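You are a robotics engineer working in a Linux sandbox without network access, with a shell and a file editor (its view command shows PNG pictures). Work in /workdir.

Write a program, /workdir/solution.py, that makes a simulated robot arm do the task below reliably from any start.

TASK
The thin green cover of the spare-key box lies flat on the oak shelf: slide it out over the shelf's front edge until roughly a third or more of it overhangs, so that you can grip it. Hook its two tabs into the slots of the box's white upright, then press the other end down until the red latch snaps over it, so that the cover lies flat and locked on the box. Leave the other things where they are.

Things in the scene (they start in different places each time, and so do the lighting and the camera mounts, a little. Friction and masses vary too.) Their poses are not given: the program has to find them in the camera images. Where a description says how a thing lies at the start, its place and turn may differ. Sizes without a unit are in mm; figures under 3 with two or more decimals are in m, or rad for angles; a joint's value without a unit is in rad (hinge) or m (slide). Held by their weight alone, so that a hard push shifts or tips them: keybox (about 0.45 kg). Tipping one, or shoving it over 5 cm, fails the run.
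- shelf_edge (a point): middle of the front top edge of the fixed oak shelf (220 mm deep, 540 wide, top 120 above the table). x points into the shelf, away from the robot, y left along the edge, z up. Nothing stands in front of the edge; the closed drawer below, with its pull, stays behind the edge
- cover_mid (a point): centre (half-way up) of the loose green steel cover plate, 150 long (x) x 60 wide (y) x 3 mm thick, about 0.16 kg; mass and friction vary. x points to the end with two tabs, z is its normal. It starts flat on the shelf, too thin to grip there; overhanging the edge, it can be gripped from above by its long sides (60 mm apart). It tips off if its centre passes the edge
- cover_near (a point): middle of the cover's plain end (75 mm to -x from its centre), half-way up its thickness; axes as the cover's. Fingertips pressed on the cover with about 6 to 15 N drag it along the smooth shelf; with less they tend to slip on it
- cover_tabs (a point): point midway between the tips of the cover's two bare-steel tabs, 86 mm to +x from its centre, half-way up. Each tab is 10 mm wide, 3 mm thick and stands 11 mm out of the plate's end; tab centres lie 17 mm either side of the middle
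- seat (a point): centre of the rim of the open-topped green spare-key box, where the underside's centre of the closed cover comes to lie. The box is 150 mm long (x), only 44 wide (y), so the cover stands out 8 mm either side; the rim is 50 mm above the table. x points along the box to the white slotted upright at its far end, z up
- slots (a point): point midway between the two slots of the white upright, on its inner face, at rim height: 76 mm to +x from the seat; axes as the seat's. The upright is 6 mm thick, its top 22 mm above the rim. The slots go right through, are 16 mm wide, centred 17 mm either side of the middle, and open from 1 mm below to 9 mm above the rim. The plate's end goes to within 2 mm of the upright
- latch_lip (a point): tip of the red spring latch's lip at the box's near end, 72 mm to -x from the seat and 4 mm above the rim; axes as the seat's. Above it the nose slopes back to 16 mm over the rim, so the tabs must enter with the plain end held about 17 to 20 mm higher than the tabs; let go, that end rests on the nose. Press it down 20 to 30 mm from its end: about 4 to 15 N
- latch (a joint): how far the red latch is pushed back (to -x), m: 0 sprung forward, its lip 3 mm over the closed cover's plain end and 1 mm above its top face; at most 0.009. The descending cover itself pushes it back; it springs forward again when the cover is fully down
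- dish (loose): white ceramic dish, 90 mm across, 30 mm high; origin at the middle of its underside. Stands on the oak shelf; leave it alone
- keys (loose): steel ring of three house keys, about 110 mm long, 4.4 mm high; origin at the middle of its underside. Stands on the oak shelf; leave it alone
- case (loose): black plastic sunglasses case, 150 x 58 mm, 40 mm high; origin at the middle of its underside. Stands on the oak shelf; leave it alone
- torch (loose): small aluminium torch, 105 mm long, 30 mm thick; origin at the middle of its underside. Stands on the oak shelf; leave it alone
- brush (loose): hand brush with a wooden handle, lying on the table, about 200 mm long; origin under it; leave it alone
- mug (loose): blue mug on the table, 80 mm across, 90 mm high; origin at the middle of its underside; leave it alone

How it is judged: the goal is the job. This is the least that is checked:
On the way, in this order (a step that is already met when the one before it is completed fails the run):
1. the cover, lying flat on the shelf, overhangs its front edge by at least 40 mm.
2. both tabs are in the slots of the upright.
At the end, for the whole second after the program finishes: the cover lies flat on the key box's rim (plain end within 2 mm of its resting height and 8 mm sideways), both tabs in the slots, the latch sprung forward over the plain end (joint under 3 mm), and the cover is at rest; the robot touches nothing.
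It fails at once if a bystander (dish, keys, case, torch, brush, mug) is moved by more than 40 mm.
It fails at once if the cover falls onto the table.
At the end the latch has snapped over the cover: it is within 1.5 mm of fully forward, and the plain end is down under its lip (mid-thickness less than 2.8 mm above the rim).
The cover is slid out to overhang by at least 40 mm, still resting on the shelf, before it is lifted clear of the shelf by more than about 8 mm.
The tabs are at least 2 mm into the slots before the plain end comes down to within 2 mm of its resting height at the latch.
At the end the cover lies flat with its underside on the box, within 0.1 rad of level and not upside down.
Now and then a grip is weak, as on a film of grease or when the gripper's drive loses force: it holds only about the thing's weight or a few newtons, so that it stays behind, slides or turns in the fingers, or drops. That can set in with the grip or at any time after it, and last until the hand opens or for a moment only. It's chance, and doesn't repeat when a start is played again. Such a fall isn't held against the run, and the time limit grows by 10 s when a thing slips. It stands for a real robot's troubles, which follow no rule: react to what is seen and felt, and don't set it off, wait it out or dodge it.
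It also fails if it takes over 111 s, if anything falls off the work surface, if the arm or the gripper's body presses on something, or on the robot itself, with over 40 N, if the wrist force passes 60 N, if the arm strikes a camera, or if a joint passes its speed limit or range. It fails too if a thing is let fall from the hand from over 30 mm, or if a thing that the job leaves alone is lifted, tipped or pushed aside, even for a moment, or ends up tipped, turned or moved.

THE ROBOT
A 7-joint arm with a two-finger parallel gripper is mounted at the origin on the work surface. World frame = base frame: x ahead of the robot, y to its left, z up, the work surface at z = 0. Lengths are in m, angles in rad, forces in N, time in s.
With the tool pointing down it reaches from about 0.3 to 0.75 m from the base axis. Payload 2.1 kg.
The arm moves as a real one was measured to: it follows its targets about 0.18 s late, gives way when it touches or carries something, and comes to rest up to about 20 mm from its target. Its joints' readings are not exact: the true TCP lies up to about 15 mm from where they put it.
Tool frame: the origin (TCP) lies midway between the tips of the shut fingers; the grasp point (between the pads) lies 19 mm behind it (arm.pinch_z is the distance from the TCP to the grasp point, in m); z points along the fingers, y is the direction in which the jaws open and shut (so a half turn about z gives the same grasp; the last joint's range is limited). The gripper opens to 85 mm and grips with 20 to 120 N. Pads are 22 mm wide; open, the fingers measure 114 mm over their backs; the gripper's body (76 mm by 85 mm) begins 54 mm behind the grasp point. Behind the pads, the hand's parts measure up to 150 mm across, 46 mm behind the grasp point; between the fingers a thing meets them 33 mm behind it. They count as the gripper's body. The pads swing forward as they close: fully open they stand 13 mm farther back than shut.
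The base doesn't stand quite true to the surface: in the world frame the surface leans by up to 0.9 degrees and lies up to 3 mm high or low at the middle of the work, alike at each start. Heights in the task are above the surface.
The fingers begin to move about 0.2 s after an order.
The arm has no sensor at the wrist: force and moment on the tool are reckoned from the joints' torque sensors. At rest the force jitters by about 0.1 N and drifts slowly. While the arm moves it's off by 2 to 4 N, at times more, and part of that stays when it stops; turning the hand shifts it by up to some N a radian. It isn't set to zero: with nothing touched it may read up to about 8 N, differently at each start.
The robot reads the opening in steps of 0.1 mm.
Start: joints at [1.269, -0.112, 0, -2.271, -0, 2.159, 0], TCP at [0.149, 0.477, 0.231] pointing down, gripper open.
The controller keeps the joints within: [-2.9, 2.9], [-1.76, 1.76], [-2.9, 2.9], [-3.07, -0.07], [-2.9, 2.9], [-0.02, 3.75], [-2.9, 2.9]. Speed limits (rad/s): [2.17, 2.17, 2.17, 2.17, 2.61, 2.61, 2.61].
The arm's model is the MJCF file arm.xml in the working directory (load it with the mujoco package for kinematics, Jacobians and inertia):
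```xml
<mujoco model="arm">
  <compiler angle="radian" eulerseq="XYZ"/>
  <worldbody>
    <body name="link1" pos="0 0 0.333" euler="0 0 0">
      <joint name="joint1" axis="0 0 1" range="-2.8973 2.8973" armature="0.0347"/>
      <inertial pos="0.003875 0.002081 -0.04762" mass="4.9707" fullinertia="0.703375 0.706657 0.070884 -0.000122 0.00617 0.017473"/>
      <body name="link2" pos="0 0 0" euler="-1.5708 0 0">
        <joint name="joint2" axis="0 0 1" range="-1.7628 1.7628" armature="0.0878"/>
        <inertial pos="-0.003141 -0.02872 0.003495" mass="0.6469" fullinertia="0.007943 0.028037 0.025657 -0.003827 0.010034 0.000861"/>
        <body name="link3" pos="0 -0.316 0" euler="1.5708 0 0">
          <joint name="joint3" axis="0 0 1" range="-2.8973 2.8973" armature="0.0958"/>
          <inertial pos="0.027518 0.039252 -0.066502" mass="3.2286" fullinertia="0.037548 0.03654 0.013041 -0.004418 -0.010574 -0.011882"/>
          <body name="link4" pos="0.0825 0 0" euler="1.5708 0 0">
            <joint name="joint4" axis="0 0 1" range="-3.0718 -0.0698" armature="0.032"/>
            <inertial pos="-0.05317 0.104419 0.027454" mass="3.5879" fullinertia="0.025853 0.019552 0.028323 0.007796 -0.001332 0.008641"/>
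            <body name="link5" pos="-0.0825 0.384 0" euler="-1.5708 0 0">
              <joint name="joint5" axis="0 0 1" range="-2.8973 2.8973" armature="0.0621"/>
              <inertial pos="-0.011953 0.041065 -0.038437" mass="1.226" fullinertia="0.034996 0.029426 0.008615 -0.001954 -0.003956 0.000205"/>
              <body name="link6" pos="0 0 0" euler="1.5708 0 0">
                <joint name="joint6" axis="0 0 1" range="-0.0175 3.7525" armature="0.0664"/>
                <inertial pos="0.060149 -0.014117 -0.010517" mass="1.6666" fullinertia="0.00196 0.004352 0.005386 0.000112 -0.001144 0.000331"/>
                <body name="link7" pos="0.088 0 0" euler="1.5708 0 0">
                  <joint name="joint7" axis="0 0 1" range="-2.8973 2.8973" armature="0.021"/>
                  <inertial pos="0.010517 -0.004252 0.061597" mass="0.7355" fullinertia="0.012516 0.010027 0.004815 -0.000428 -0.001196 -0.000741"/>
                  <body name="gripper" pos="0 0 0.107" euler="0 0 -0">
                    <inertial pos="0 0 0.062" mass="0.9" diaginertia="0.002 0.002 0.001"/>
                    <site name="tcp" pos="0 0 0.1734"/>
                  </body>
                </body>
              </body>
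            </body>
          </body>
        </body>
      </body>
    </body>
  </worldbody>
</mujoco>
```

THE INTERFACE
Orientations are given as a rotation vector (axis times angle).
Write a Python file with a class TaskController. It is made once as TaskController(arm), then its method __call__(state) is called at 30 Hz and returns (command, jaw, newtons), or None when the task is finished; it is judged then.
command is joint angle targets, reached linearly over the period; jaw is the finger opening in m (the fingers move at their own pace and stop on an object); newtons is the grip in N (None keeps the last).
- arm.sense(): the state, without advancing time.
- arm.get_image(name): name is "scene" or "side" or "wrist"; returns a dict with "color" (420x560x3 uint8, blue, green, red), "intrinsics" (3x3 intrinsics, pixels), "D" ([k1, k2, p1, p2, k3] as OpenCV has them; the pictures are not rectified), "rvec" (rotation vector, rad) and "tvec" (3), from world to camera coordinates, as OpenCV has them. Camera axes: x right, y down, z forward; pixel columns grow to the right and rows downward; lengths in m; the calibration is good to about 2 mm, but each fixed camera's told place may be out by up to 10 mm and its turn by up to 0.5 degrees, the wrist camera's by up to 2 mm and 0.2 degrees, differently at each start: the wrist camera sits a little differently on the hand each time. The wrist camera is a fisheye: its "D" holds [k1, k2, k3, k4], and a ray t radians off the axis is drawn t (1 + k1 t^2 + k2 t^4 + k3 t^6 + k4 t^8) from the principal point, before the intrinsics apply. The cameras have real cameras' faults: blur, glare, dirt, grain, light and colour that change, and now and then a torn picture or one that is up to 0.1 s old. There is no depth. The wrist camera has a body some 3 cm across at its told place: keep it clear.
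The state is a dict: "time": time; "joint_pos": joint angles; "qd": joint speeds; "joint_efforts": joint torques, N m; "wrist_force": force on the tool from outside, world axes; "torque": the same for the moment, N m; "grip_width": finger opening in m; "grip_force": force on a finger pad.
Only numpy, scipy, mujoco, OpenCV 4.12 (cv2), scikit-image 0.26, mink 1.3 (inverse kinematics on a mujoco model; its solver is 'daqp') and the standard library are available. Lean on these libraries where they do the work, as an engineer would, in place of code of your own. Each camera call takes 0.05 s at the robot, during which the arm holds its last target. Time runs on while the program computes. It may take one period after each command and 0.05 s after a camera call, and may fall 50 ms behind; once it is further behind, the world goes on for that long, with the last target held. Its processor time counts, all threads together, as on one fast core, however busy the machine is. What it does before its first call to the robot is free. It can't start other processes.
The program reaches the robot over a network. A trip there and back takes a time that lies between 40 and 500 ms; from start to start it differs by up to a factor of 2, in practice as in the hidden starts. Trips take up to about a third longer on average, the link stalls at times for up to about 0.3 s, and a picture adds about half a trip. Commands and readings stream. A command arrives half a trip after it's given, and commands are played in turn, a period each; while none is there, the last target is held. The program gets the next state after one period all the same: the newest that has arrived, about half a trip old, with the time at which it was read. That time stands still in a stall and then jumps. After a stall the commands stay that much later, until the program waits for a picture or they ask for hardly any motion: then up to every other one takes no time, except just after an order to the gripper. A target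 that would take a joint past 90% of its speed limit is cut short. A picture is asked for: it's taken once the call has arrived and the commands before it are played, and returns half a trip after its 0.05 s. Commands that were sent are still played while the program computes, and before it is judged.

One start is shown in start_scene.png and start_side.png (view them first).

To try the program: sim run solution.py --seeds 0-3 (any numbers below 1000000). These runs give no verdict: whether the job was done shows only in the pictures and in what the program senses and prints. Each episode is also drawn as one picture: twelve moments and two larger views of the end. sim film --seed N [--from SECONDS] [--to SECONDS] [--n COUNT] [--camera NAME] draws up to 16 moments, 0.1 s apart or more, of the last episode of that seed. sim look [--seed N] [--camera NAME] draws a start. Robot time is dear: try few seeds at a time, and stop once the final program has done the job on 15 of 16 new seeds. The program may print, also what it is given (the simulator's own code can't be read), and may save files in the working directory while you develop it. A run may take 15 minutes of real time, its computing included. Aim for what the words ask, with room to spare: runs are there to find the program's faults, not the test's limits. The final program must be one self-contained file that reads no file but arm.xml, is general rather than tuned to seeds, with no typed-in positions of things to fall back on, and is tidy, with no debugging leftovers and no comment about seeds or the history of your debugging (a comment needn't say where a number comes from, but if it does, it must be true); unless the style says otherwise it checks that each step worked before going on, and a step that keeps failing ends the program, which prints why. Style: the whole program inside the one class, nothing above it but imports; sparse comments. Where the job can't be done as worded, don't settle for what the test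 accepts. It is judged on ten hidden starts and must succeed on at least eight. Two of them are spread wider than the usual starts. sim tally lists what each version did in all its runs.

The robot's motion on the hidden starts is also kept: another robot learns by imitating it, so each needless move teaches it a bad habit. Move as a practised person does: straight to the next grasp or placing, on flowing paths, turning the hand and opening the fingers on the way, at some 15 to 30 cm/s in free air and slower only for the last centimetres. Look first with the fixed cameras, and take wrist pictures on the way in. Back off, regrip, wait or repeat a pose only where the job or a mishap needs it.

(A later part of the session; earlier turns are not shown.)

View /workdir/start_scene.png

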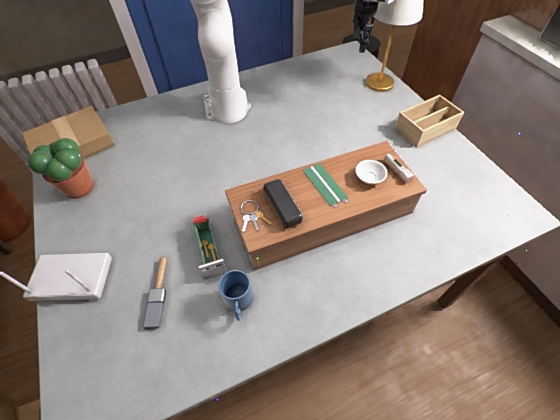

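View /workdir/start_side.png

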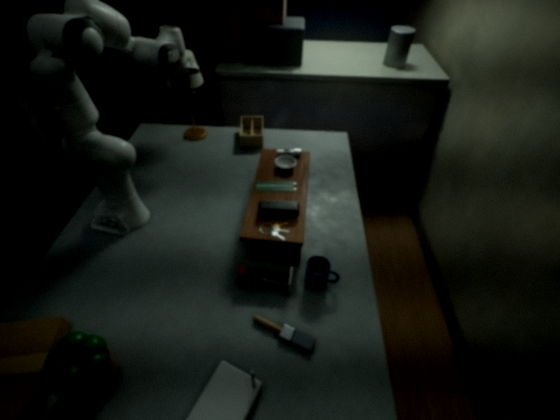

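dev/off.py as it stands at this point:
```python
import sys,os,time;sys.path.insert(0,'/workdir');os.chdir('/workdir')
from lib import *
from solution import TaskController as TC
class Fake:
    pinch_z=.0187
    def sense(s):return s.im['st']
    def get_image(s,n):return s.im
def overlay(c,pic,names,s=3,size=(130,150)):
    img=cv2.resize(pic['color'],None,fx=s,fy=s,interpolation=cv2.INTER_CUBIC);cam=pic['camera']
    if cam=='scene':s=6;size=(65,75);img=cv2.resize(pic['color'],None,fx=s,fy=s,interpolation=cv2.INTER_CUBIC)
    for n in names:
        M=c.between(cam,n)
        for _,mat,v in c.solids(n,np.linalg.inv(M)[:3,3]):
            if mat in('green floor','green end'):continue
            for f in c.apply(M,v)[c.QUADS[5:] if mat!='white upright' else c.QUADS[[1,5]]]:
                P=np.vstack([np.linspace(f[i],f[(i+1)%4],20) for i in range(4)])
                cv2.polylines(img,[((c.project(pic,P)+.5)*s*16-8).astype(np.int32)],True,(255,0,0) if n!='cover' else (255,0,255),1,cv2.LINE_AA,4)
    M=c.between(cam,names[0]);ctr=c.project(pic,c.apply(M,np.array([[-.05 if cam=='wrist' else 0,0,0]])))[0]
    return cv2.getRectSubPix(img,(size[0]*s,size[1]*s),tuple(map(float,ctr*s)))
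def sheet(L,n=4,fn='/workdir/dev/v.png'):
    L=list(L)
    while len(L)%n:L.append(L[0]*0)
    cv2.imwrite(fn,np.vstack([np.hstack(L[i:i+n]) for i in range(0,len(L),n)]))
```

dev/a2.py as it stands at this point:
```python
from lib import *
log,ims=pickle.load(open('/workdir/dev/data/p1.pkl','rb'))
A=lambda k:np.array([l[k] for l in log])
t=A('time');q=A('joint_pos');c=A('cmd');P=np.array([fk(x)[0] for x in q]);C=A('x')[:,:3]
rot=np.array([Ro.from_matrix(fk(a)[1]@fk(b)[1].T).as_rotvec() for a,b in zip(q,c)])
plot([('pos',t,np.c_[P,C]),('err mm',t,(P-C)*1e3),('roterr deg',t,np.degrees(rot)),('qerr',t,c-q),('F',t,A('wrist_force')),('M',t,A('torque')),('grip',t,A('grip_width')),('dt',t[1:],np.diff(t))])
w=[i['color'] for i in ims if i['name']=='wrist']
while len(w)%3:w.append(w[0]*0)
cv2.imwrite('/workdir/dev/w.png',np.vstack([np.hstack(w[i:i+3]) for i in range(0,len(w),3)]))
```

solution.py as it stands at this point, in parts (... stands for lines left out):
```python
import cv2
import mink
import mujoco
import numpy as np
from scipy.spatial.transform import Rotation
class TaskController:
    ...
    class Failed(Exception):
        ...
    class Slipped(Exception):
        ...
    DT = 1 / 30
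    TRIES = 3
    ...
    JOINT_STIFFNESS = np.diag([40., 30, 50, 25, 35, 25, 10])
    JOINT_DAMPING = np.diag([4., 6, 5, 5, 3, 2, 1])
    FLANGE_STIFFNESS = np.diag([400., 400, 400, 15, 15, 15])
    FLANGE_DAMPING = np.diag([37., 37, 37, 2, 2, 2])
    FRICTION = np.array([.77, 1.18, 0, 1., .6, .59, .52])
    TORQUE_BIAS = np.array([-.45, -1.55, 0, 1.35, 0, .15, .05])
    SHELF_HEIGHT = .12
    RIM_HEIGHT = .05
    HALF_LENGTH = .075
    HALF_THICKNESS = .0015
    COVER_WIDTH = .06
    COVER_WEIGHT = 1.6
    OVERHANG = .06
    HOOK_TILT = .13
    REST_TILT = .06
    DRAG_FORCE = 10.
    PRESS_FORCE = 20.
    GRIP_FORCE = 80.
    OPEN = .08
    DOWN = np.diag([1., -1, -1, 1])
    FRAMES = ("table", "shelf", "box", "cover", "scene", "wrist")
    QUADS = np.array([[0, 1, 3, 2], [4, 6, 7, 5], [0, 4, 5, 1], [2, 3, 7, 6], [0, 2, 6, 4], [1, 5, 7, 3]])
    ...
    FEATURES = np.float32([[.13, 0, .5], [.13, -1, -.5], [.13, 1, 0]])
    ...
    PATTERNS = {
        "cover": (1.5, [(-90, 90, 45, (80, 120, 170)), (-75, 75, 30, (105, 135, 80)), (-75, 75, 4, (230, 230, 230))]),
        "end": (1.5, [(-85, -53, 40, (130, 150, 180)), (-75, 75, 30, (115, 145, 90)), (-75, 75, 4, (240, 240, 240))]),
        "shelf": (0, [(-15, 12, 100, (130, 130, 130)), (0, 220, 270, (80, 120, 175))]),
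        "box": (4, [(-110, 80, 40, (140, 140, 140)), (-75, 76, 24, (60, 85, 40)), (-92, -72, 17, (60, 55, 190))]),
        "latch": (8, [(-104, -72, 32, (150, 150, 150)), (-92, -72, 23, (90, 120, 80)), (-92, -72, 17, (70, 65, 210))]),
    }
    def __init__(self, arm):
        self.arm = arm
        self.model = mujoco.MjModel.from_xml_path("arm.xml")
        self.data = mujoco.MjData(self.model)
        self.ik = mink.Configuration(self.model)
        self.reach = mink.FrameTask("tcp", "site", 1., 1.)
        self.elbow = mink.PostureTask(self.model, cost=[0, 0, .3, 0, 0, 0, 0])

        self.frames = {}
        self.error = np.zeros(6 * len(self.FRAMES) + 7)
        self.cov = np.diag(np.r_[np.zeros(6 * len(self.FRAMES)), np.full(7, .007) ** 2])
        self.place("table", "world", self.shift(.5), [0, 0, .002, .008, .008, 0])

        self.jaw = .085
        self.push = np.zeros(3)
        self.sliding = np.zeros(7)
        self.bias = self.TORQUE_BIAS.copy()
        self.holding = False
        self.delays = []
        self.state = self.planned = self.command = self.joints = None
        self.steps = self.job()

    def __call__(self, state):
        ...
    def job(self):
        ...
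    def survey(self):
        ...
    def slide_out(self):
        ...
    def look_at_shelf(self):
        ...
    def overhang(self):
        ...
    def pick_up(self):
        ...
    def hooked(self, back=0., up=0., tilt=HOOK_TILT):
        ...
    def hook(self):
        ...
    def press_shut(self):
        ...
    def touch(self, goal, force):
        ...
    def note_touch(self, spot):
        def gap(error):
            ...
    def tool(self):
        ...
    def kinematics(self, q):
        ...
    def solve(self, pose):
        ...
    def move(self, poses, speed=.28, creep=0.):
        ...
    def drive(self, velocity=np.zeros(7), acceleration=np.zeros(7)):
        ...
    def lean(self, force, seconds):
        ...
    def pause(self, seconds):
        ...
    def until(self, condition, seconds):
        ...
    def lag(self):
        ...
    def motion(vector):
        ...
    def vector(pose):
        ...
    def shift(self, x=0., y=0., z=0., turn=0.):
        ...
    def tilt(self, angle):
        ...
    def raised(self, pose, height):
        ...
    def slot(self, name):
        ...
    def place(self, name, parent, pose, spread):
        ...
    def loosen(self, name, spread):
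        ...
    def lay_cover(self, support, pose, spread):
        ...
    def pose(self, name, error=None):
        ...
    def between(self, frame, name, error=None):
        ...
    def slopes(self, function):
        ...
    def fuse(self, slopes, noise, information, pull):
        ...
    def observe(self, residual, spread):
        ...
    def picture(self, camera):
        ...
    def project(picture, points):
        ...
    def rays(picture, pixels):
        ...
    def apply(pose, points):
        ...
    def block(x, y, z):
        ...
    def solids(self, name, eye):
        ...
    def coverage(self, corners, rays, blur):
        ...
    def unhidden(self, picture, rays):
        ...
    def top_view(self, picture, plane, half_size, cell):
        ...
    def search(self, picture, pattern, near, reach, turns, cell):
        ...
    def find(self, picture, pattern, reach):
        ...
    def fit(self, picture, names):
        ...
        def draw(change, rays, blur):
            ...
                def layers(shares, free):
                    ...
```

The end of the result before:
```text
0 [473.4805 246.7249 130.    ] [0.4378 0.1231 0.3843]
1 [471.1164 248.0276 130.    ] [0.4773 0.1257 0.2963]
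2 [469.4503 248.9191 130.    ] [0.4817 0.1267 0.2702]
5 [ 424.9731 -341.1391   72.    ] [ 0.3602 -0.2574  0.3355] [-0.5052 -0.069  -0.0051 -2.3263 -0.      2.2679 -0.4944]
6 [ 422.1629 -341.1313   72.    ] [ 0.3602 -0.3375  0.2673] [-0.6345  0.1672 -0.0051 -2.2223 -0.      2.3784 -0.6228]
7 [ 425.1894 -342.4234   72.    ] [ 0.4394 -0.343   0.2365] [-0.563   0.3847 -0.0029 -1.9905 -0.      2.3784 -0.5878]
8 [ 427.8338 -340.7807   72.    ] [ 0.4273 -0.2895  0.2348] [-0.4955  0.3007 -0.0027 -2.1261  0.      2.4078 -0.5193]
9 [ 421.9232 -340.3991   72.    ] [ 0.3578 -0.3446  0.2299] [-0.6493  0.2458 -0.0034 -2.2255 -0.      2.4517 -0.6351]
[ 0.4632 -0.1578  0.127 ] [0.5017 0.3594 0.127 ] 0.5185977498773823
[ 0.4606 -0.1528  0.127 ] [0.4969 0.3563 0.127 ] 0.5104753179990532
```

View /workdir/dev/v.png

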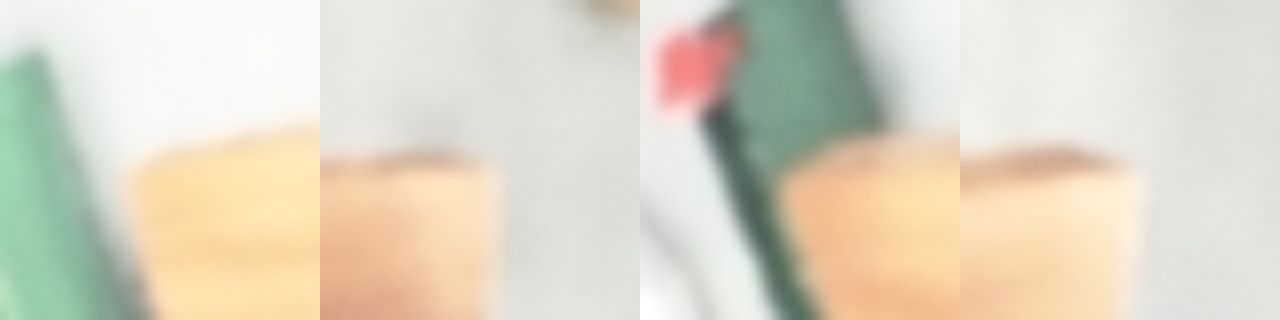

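```bash
cd /workdir; sed -i 's/np.full(7, .007) \*\* 2\]/np.array([.006] * 4 + [.012] * 3) ** 2]/' solution.py
cat > dev/wrap_tail.py <<'E'

import pickle, time, os, traceback
_Base = TaskController
class TaskController(_Base):
    def __init__(s, arm):
        super().__init__(arm); s.log=[]; s.ev=[]
    def snap(s): return dict(frames=dict(s.frames),error=s.error.copy(),cov=s.cov.copy(),joints=s.joints.copy(),state=s.state,holding=s.holding,k=len(s.log))
    def picture(s,camera):
        a=s.snap();p=super().picture(camera)
        s.ev.append(dict(kind='picture',pic={k:v for k,v in p.items() if k not in('features','lens')},before=a,after=s.snap()));return p
    def find(s,p,*a,**k):
        b=s.snap();r=super().find(p,*a,**k);s.ev.append(dict(kind='find',args=a,r=r,before=b,after=s.snap()));return r
    def search(s,p,pat,*a,**k):
        r=super().search(p,pat,*a,**k);s.ev.append(dict(kind='search',pat=pat,r=r));return r
    def fit(s,p,names,*a,**k):
        b=s.snap();r=super().fit(p,names,*a,**k);s.ev.append(dict(kind='fit',names=names,r=r,before=b,after=s.snap()));return r
    def __call__(s,st):
        try: r=super().__call__(st)
        except Exception: print(traceback.format_exc());r=None
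        if r is None:
            if EXTRA:
                for n in('scene','side'): im=dict(s.arm.get_image(n),camera=n);s.ev.append(dict(kind='end',pic=im))
            fn='/workdir/dev/data/r_%d_%d.pkl'%(os.getpid(),time.time()*1000%1e9);pickle.dump((s.log,s.ev),open(fn,'wb'));print('LOG',fn);return None
        g=s.steps;names=[]
        while g is not None and hasattr(g,'gi_code'): names.append(g.gi_code.co_name);g=g.gi_yieldfrom
        s.log.append(dict(st,cmd=np.array(r[0]),plan=s.planned.copy(),jaw=r[1],push=np.array(s.push),sliding=s.sliding.copy(),bias=s.bias.copy(),where='/'.join(names[1:])))
        return r
EXTRA=False
E
cat > dev/go.sh <<'E'
#!/bin/bash
cd /workdir; cat solution.py ${TAIL:-dev/wrap_tail.py} > dev/logged.py
sim run dev/logged.py --seeds $1 | tee dev/last.txt | python -c "
import sys,re,os
for l in sys.stdin:
    m=re.match(r'seed (\d+):',l)
    if m:s=m.group(1)
    m=re.search(r'LOG (\S+)',l)
    if m:os.rename(m.group(1),'/workdir/dev/data/s%s.pkl'%s)
    elif l.strip()!='printed:':print(l,end='')
"
E
chmod +x dev/go.sh
cat > dev/show.py <<'E'
from off import *
def load(s): return pickle.load(open('/workdir/dev/data/s%s.pkl'%s,'rb'))
def restore(c,sn):
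    c.frames=dict(sn['frames']);c.error=sn['error'].copy();c.cov=sn['cov'].copy();c.joints=sn['joints'];c.state=sn['state'];c.holding=sn['holding']
def prep(c,p):
    p=dict(p);p['features']=np.float32(p['color'])@c.FEATURES;p['lens']=cv2.fisheye if p['camera']=='wrist' else cv2;return p
SC=np.array([1e3]*6)
def show(s,draw=True):
    log,ev=load(s);c=TC(Fake());L=[]
    for e in ev:
        if e['kind']=='picture':
            p=prep(c,e['pic']);k=e['after']['k'];q=e['after']['joints']
            er=c.vector(np.linalg.inv(c.kinematics(log[k-1]['plan']))@c.kinematics(q))*1e3 if k else np.zeros(6)
            print('t=%.1f %s %s track'%(e['after']['state']['time'],p['camera'],log[k-1]['where'] if k else ''),er.round(1))
        if e['kind']=='search':print('      search',e['pat'],'%.2f'%e['r'][1])
        if e['kind'] in('fit','find'):
            N=e.get('names',['cover']);out=[]
            for sn in(e['before'],e['after']):
                restore(c,sn);out.append(c.vector(c.between('box','cover')@c.shift(.075,z=-.0015))*1e3 if 'box' in N and 'cover' in N or e['kind']=='find' and e['args'][0]=='latch' else c.vector(c.between('tool',N[0])@c.DOWN)*1e3)
            print('     ',e['kind'],N,e['r'],out[0].round(1),'->',out[1].round(1),'oh %.1f'%(c.overhang()*1e3) if 'shelf' in N else '')
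            if e['kind']=='fit':L.append(overlay(c,p,N))
    print('dq',c.error[-7:],'table',c.error[:6],'scene',c.error[c.slot('scene')],'wrist',c.error[c.slot('wrist')])
    if draw:sheet(L,4,'/workdir/dev/w.png')
    return L
def curves(s,t0=0,t1=1e9):
    log,ev=load(s);log=[l for l in log if t0<=l['time']<=t1];A=lambda k:np.array([l[k] for l in log]);t=A('time')
    P=np.array([fk(x)[0] for x in A('joint_pos')]);Q=np.array([fk(x)[0] for x in A('plan')]);C=np.array([fk(x)[0] for x in A('cmd')])
    v=np.array([np.linalg.norm(jac(a)[:3]@b) for a,b in zip(A('joint_pos'),A('qd'))])
    plot([(n+' meas, plan, cmd',t,np.c_[P[:,i],Q[:,i],C[:,i]]) for i,n in enumerate('xyz')]+[('speed',t,v),('F',t,A('wrist_force')),('grip',t,np.c_[A('grip_width')*1e3,A('grip_force'),A('jaw')*1e3])])
if __name__=='__main__':
    show(sys.argv[1]);curves(sys.argv[1],*map(float,sys.argv[2:]))
E
dev/go.sh 1; cd dev; python show.py 1
```

View /workdir/dev/w.png

View /workdir/dev/v.png

```text
seed 1: ran (28.82 s, 1.43 s of it while the program computed)
  peaks (forces smoothed over 0.04 s; joint_speed as a share of its limit): {'wrist_N': 20.46, 'joint_speed': 0.31}
seed 1 drawn, picture: /workdir/pics/film_6_1.png
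1 run
t=0.4 scene  track [0. 0. 0. 0. 0. 0.]
      search cover 0.96
      search box 0.73
      search shelf 0.88
      fit ['cover', 'shelf'] True [-200.6  472.8  108.5    2.7    4.1 1169. ] -> [-200.9  466.9  108.8    0.3    6.3 1168. ] oh -24.6
      fit ['box'] True [-534.8  614.4  181.6    1.     6.3 1369. ] -> [-531.8  612.5  181.1    0.6    2.  1368.7] 
t=4.3 wrist slide_out/look_at_shelf/pause track [ 1.  -0.7  0.5  3.   0.7  1.7]
      search end 0.94
      find ['cover'] True [-9.   0.7 71.  -3.  -0.7 -1.7] -> [-5.3  9.1 70.4 -6.1  2.7 -2.2] 
      fit ['cover', 'shelf'] True [-5.3  9.1 70.4 -6.1  2.7 -2.2] -> [ -4.7   8.7  67.3  -9.   11.9 -18.3] oh -23.4
t=8.6 wrist slide_out/look_at_shelf/pause track [-0.6 -0.3 -0.2  0.1  0.4  0.7]
      search end 0.90
      find ['cover'] True [-8.7  1.3  1.9 -1.7 -0.1 -1.6] -> [-8.7 -0.6  1.9 -1.8 -0.1 -0.7] 
      fit ['cover', 'shelf'] True [-8.7 -0.6  1.9 -1.8 -0.1 -0.7] -> [-7.6  0.1  1.8 -4.2  4.1  3.7] oh 58.4
t=12.5 wrist pick_up/pause track [-0.8 -0.3 -1.5  2.  -0.   0.2]
      search end 0.80
      find ['cover'] True [ 34.2  -0.  -17.9  -0.   -3.1  -0. ] -> [ 34.2   0.  -17.9   0.   -3.1  -0.1] 
      fit ['cover'] True [ 34.2   0.  -17.9   0.   -3.1  -0.1] -> [ 34.6   0.  -16.8  -8.3   1.2  -3.2] 
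t=15.4 wrist hook/pause track [ 0.9 -0.4  1.6  3.6  1.2  1.6]
      search latch 0.87
      find ['cover'] True [ 76.7   0.2  43.5   3.5 128.8  -1.9] -> [ 78.1   0.8  43.9   4.1 127.8  -1.7] 
      fit ['cover', 'box'] True [ 78.1   0.8  43.9   4.1 127.8  -1.7] -> [ 78.2   3.1  43.3   0.8 133.5   7.4] 
t=16.0 scene hook/pause track [ 0.9 -0.4  1.6  3.6  1.2  1.7]
      fit ['cover', 'box'] True [ 78.2   3.1  43.2   0.8 133.6   7.3] -> [ 78.3   2.9  42.6   2.  135.1   7.1] 
t=17.7 scene hook/pause track [ 1.4 -1.   0.2  2.5  3.7  1.2]
      fit ['cover', 'box'] True [ 60.4   0.9   3.    2.4 126.3  -1.3] -> [ 60.3   0.8   4.1   0.3 121.2  -1. ] 
t=19.7 wrist hook/pause track [ 0.4 -0.1 -2.3 -3.7  1.9 -2.1]
      search latch 0.84
      find ['cover'] True [76.5  0.3  2.5 -3.7 58.1  2.2] -> [76.5  0.3  2.5 -3.7 58.1  2.2] 
      fit ['cover', 'box'] True [76.5  0.3  2.5 -3.7 58.1  2.2] -> [74.   0.1  2.3 -0.8 50.1  0.2] 
t=20.4 scene hook/pause track [ 0.4 -0.1 -2.3 -3.7  1.9 -2.1]
      fit ['cover', 'box'] True [74.   0.1  2.3 -0.8 50.   0.3] -> [74.4  0.2  1.9  0.3 50.5  0. ] 
t=26.2 wrist press_shut/pause track [-0.1  0.3 -0.7 -0.8 -0.5 -0.6]
      fit ['cover', 'box'] True [75.  0.  0.  0.  0. -0.] -> [74.8  1.  -0.2 -0.1  2.8 -2.3] 
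t=26.8 scene press_shut/pause track [-0.1  0.3 -0.7 -0.8 -0.5 -0.6]
t=27.4 side press_shut/pause track [-0.   0.3 -0.7 -0.8 -0.4 -0.6]
dq [ 0.0031  0.0096  0.0028  0.0004  0.0145 -0.009   0.0039] table [ 0.      0.      0.0005 -0.0064  0.0058  0.    ] scene [-0.0026 -0.0041 -0.0034 -0.0014  0.0006 -0.0009] wrist [ 0.0007  0.0003 -0.0005  0.0004 -0.0005  0.0021]
```

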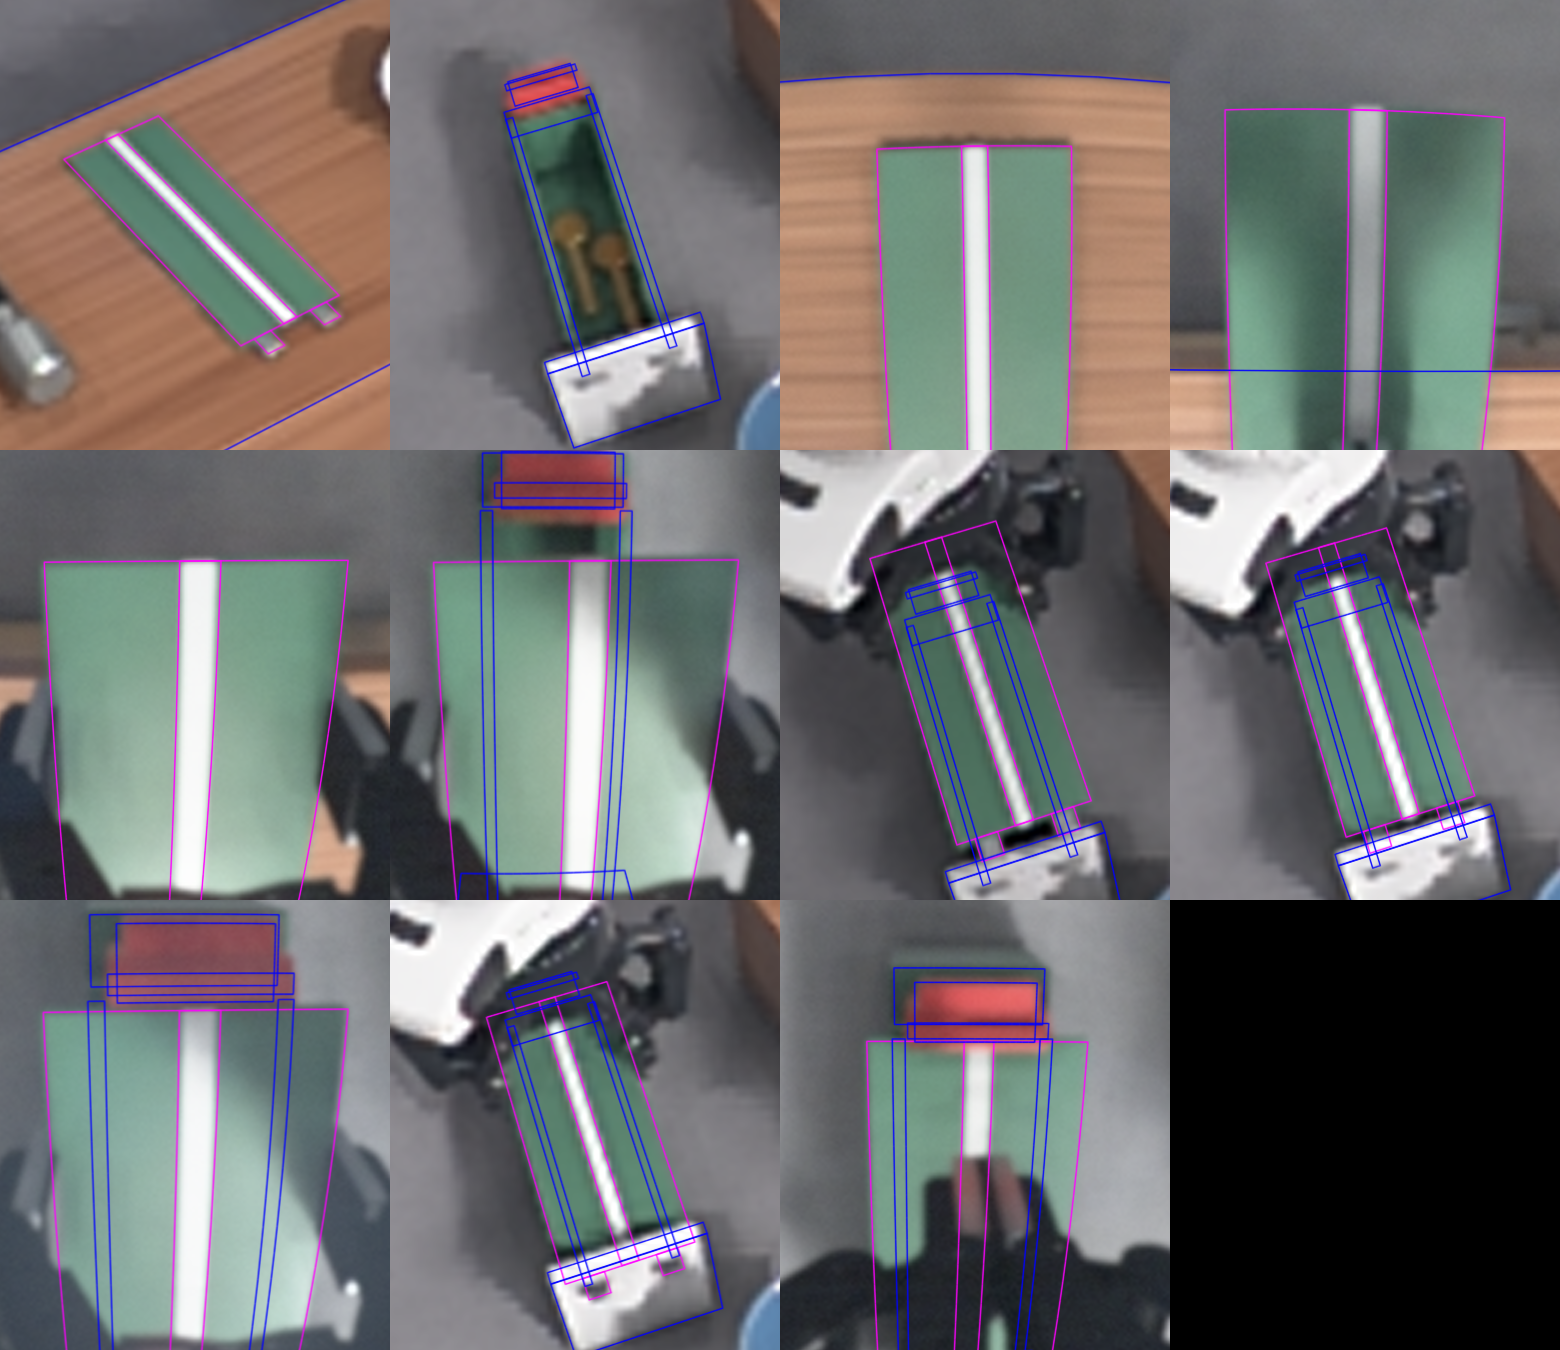

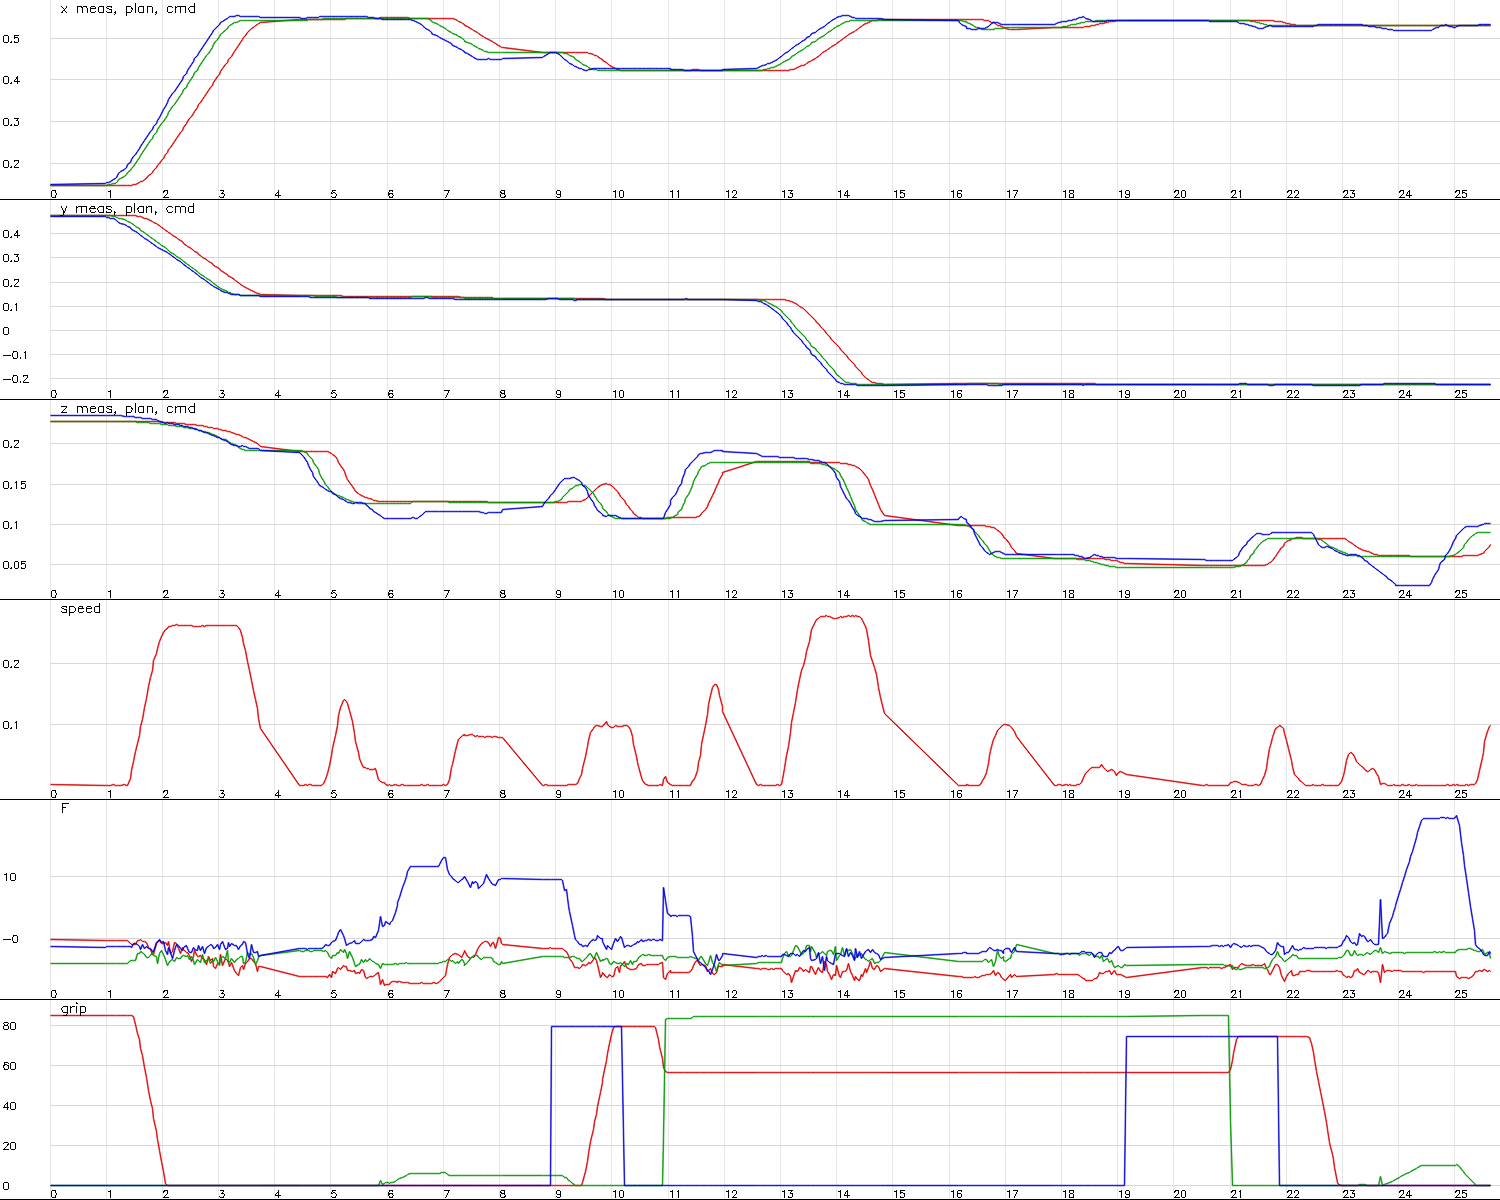

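```bash
cd /workdir; sim film --seed 1 --from 17.5 --to 25.5 --n 12 --camera side; cd dev; python -c "
from show import *
curves(1,17.5,26)
log,ev=load(1);c=TC(Fake());p=[e['pic'] for e in ev if e['kind']=='picture']
Z=lambda a,x,y,W,H,s:cv2.resize(a[y:y+H,x:x+W],None,fx=s,fy=s,interpolation=cv2.INTER_CUBIC)
cv2.imwrite('/workdir/dev/w.png',np.hstack([Z(p[-3]['color'],240,170,120,90,5),Z(p[-2]['color'],185,210,75,75,6),Z(p[-1]['color'],220,235,100,75,6)]))"
```

View /workdir/dev/w.png

View /workdir/dev/v.png

```text
picture: /workdir/pics/part_0_1.png
Traceback (most recent call last):
  File "<string>", line 2, in <module>
    from show import *
  File "/workdir/dev/show.py", line 1, in <module>
    from off import *
  File "/workdir/dev/off.py", line 2, in <module>
    from lib import *
ModuleNotFoundError: No module named 'lib'
```

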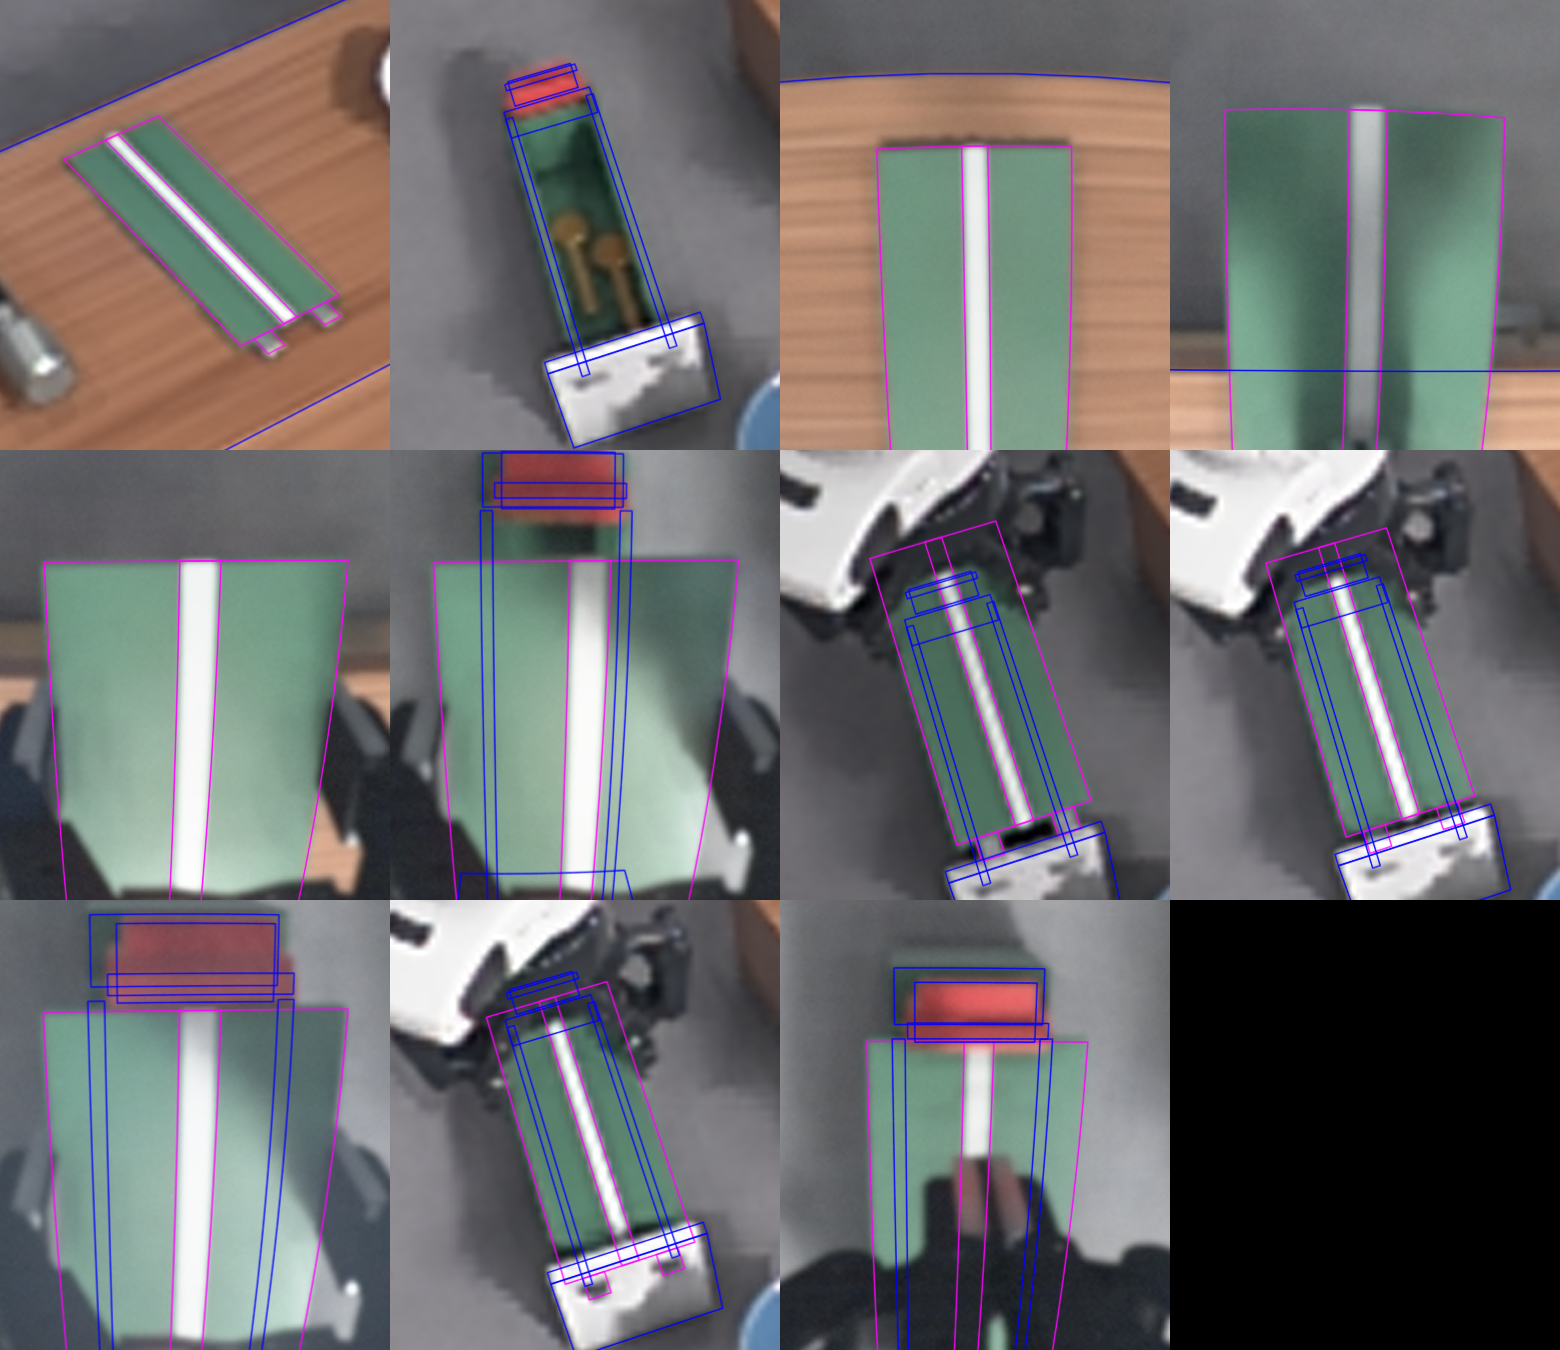

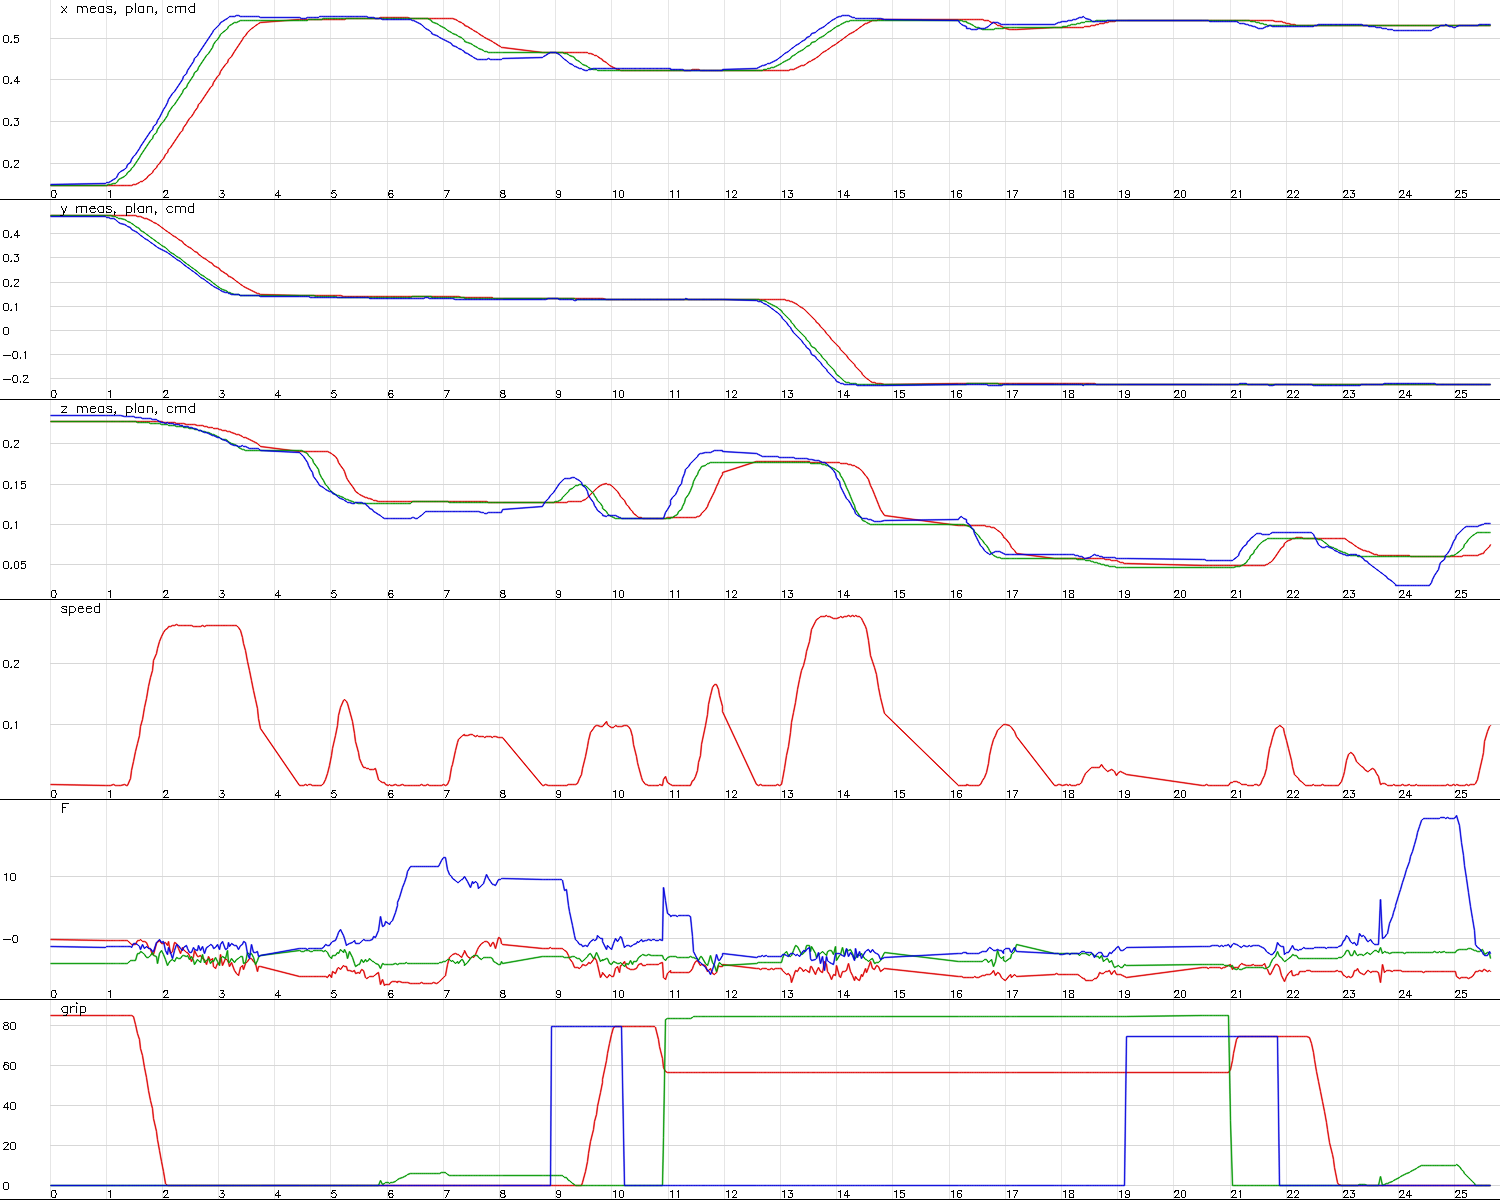

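```bash
cd /workdir/dev; sed -i "1s|sys.path.insert(0,'/workdir')|sys.path[:0]=['/workdir','/workdir/dev']|" off.py; python -c "
from show import *
log,ev=load(1);c=TC(Fake());p=[e['pic'] for e in ev if e['kind']=='picture']
Z=lambda a,x,y,W,H,s:cv2.resize(a[y:y+H,x:x+W],None,fx=s,fy=s,interpolation=cv2.INTER_CUBIC)
cv2.imwrite('/workdir/dev/w.png',np.hstack([Z(p[-3]['color'],240,170,120,90,5),Z(p[-2]['color'],185,210,75,75,6),Z(p[-1]['color'],220,235,100,75,6)]))
for l in log:
  if 23.1<l['time']<24.1: print('%.2f'%l['time'],fk(l['joint_pos'])[0]*1e3,l['wrist_force'],'%.2f'%l['grip_force'])
"
```

View /workdir/dev/w.png

View /workdir/pics/part_0_1.png

```text
23.13 [ 530.8016 -219.0452   77.9941] [-6.0641 -2.607  -0.3667] 0.00
23.17 [ 530.9438 -219.0753   76.2308] [-6.0425 -2.5702 -0.6991] 0.00
23.20 [ 531.0804 -219.088    74.5832] [-5.0701 -1.7839 -0.5895] 0.00
23.24 [ 531.2236 -219.0919   72.7648] [-4.9467 -2.4055 -0.9772] 0.00
23.27 [ 531.2696 -219.0842   71.7667] [-4.7759 -2.5603 -0.8016] 0.00
23.30 [ 531.2998 -219.0979   70.5423] [-5.2829 -2.4505  0.8976] 0.55
23.33 [ 531.3152 -219.0786   69.3927] [-5.5787 -2.4293  0.3887] 0.41
23.37 [ 531.3063 -219.0643   68.3798] [-5.7096 -2.6705  0.589 ] 0.48
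23.39 [ 531.2985 -219.048    67.6924] [-5.6354 -2.536   0.4992] 0.54
23.44 [ 531.2515 -218.9966   66.4349] [-5.0177 -2.2191 -0.3004] 0.17
23.45 [ 531.2583 -219.0098   66.2549] [-4.949  -2.3284 -0.3709] 0.00
23.48 [ 531.3093 -219.0354   65.4287] [-5.3844 -2.4094  0.0183] 0.00
23.52 [ 531.3846 -219.0561   64.303 ] [-5.22   -2.1026 -0.5438] 0.00
23.56 [ 531.4573 -219.057    63.4356] [-5.2088 -1.8986 -0.8794] 0.00
23.60 [ 531.5382 -219.0783   62.4861] [-5.2594 -1.8813 -0.8941] 0.00
23.62 [ 531.5867 -219.0856   62.0656] [-5.2847 -2.1017 -0.8356] 0.00
23.67 [ 531.6241 -219.0734   61.5629] [-6.9938 -1.398   6.2808] 4.33
23.70 [ 531.687  -219.12     61.5973] [-4.1375 -2.2701  0.0823] 0.06
23.74 [ 531.7764 -219.15     61.6126] [-5.3391 -1.9987  0.2205] 0.30
23.77 [ 531.7714 -219.1745   61.5979] [-5.0225 -2.1447  0.6894] 0.92
23.80 [ 531.7726 -219.1484   61.5882] [-5.002  -2.1592  0.8649] 0.80
23.83 [ 531.7269 -219.1408   61.5188] [-4.9692 -2.2782  2.4885] 1.60
23.88 [ 531.7095 -219.1365   61.49  ] [-5.1022 -2.1641  3.6867] 2.22
23.90 [ 531.6953 -219.1191   61.4633] [-5.06   -2.1885  4.1948] 2.48
23.93 [ 531.6594 -219.1204   61.4194] [-5.0316 -2.168   5.179 ] 3.01
23.94 [ 531.6442 -219.1189   61.4093] [-4.9678 -2.137   5.3831] 3.12
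24.01 [ 531.5976 -219.1012   61.3475] [-5.0676 -2.1192  7.4589] 4.13
24.02 [ 531.5864 -219.1096   61.331 ] [-5.0768 -2.0833  7.8956] 4.37
24.07 [ 531.564  -219.0861   61.3099] [-5.1036 -2.1897  9.0929] 4.99
```

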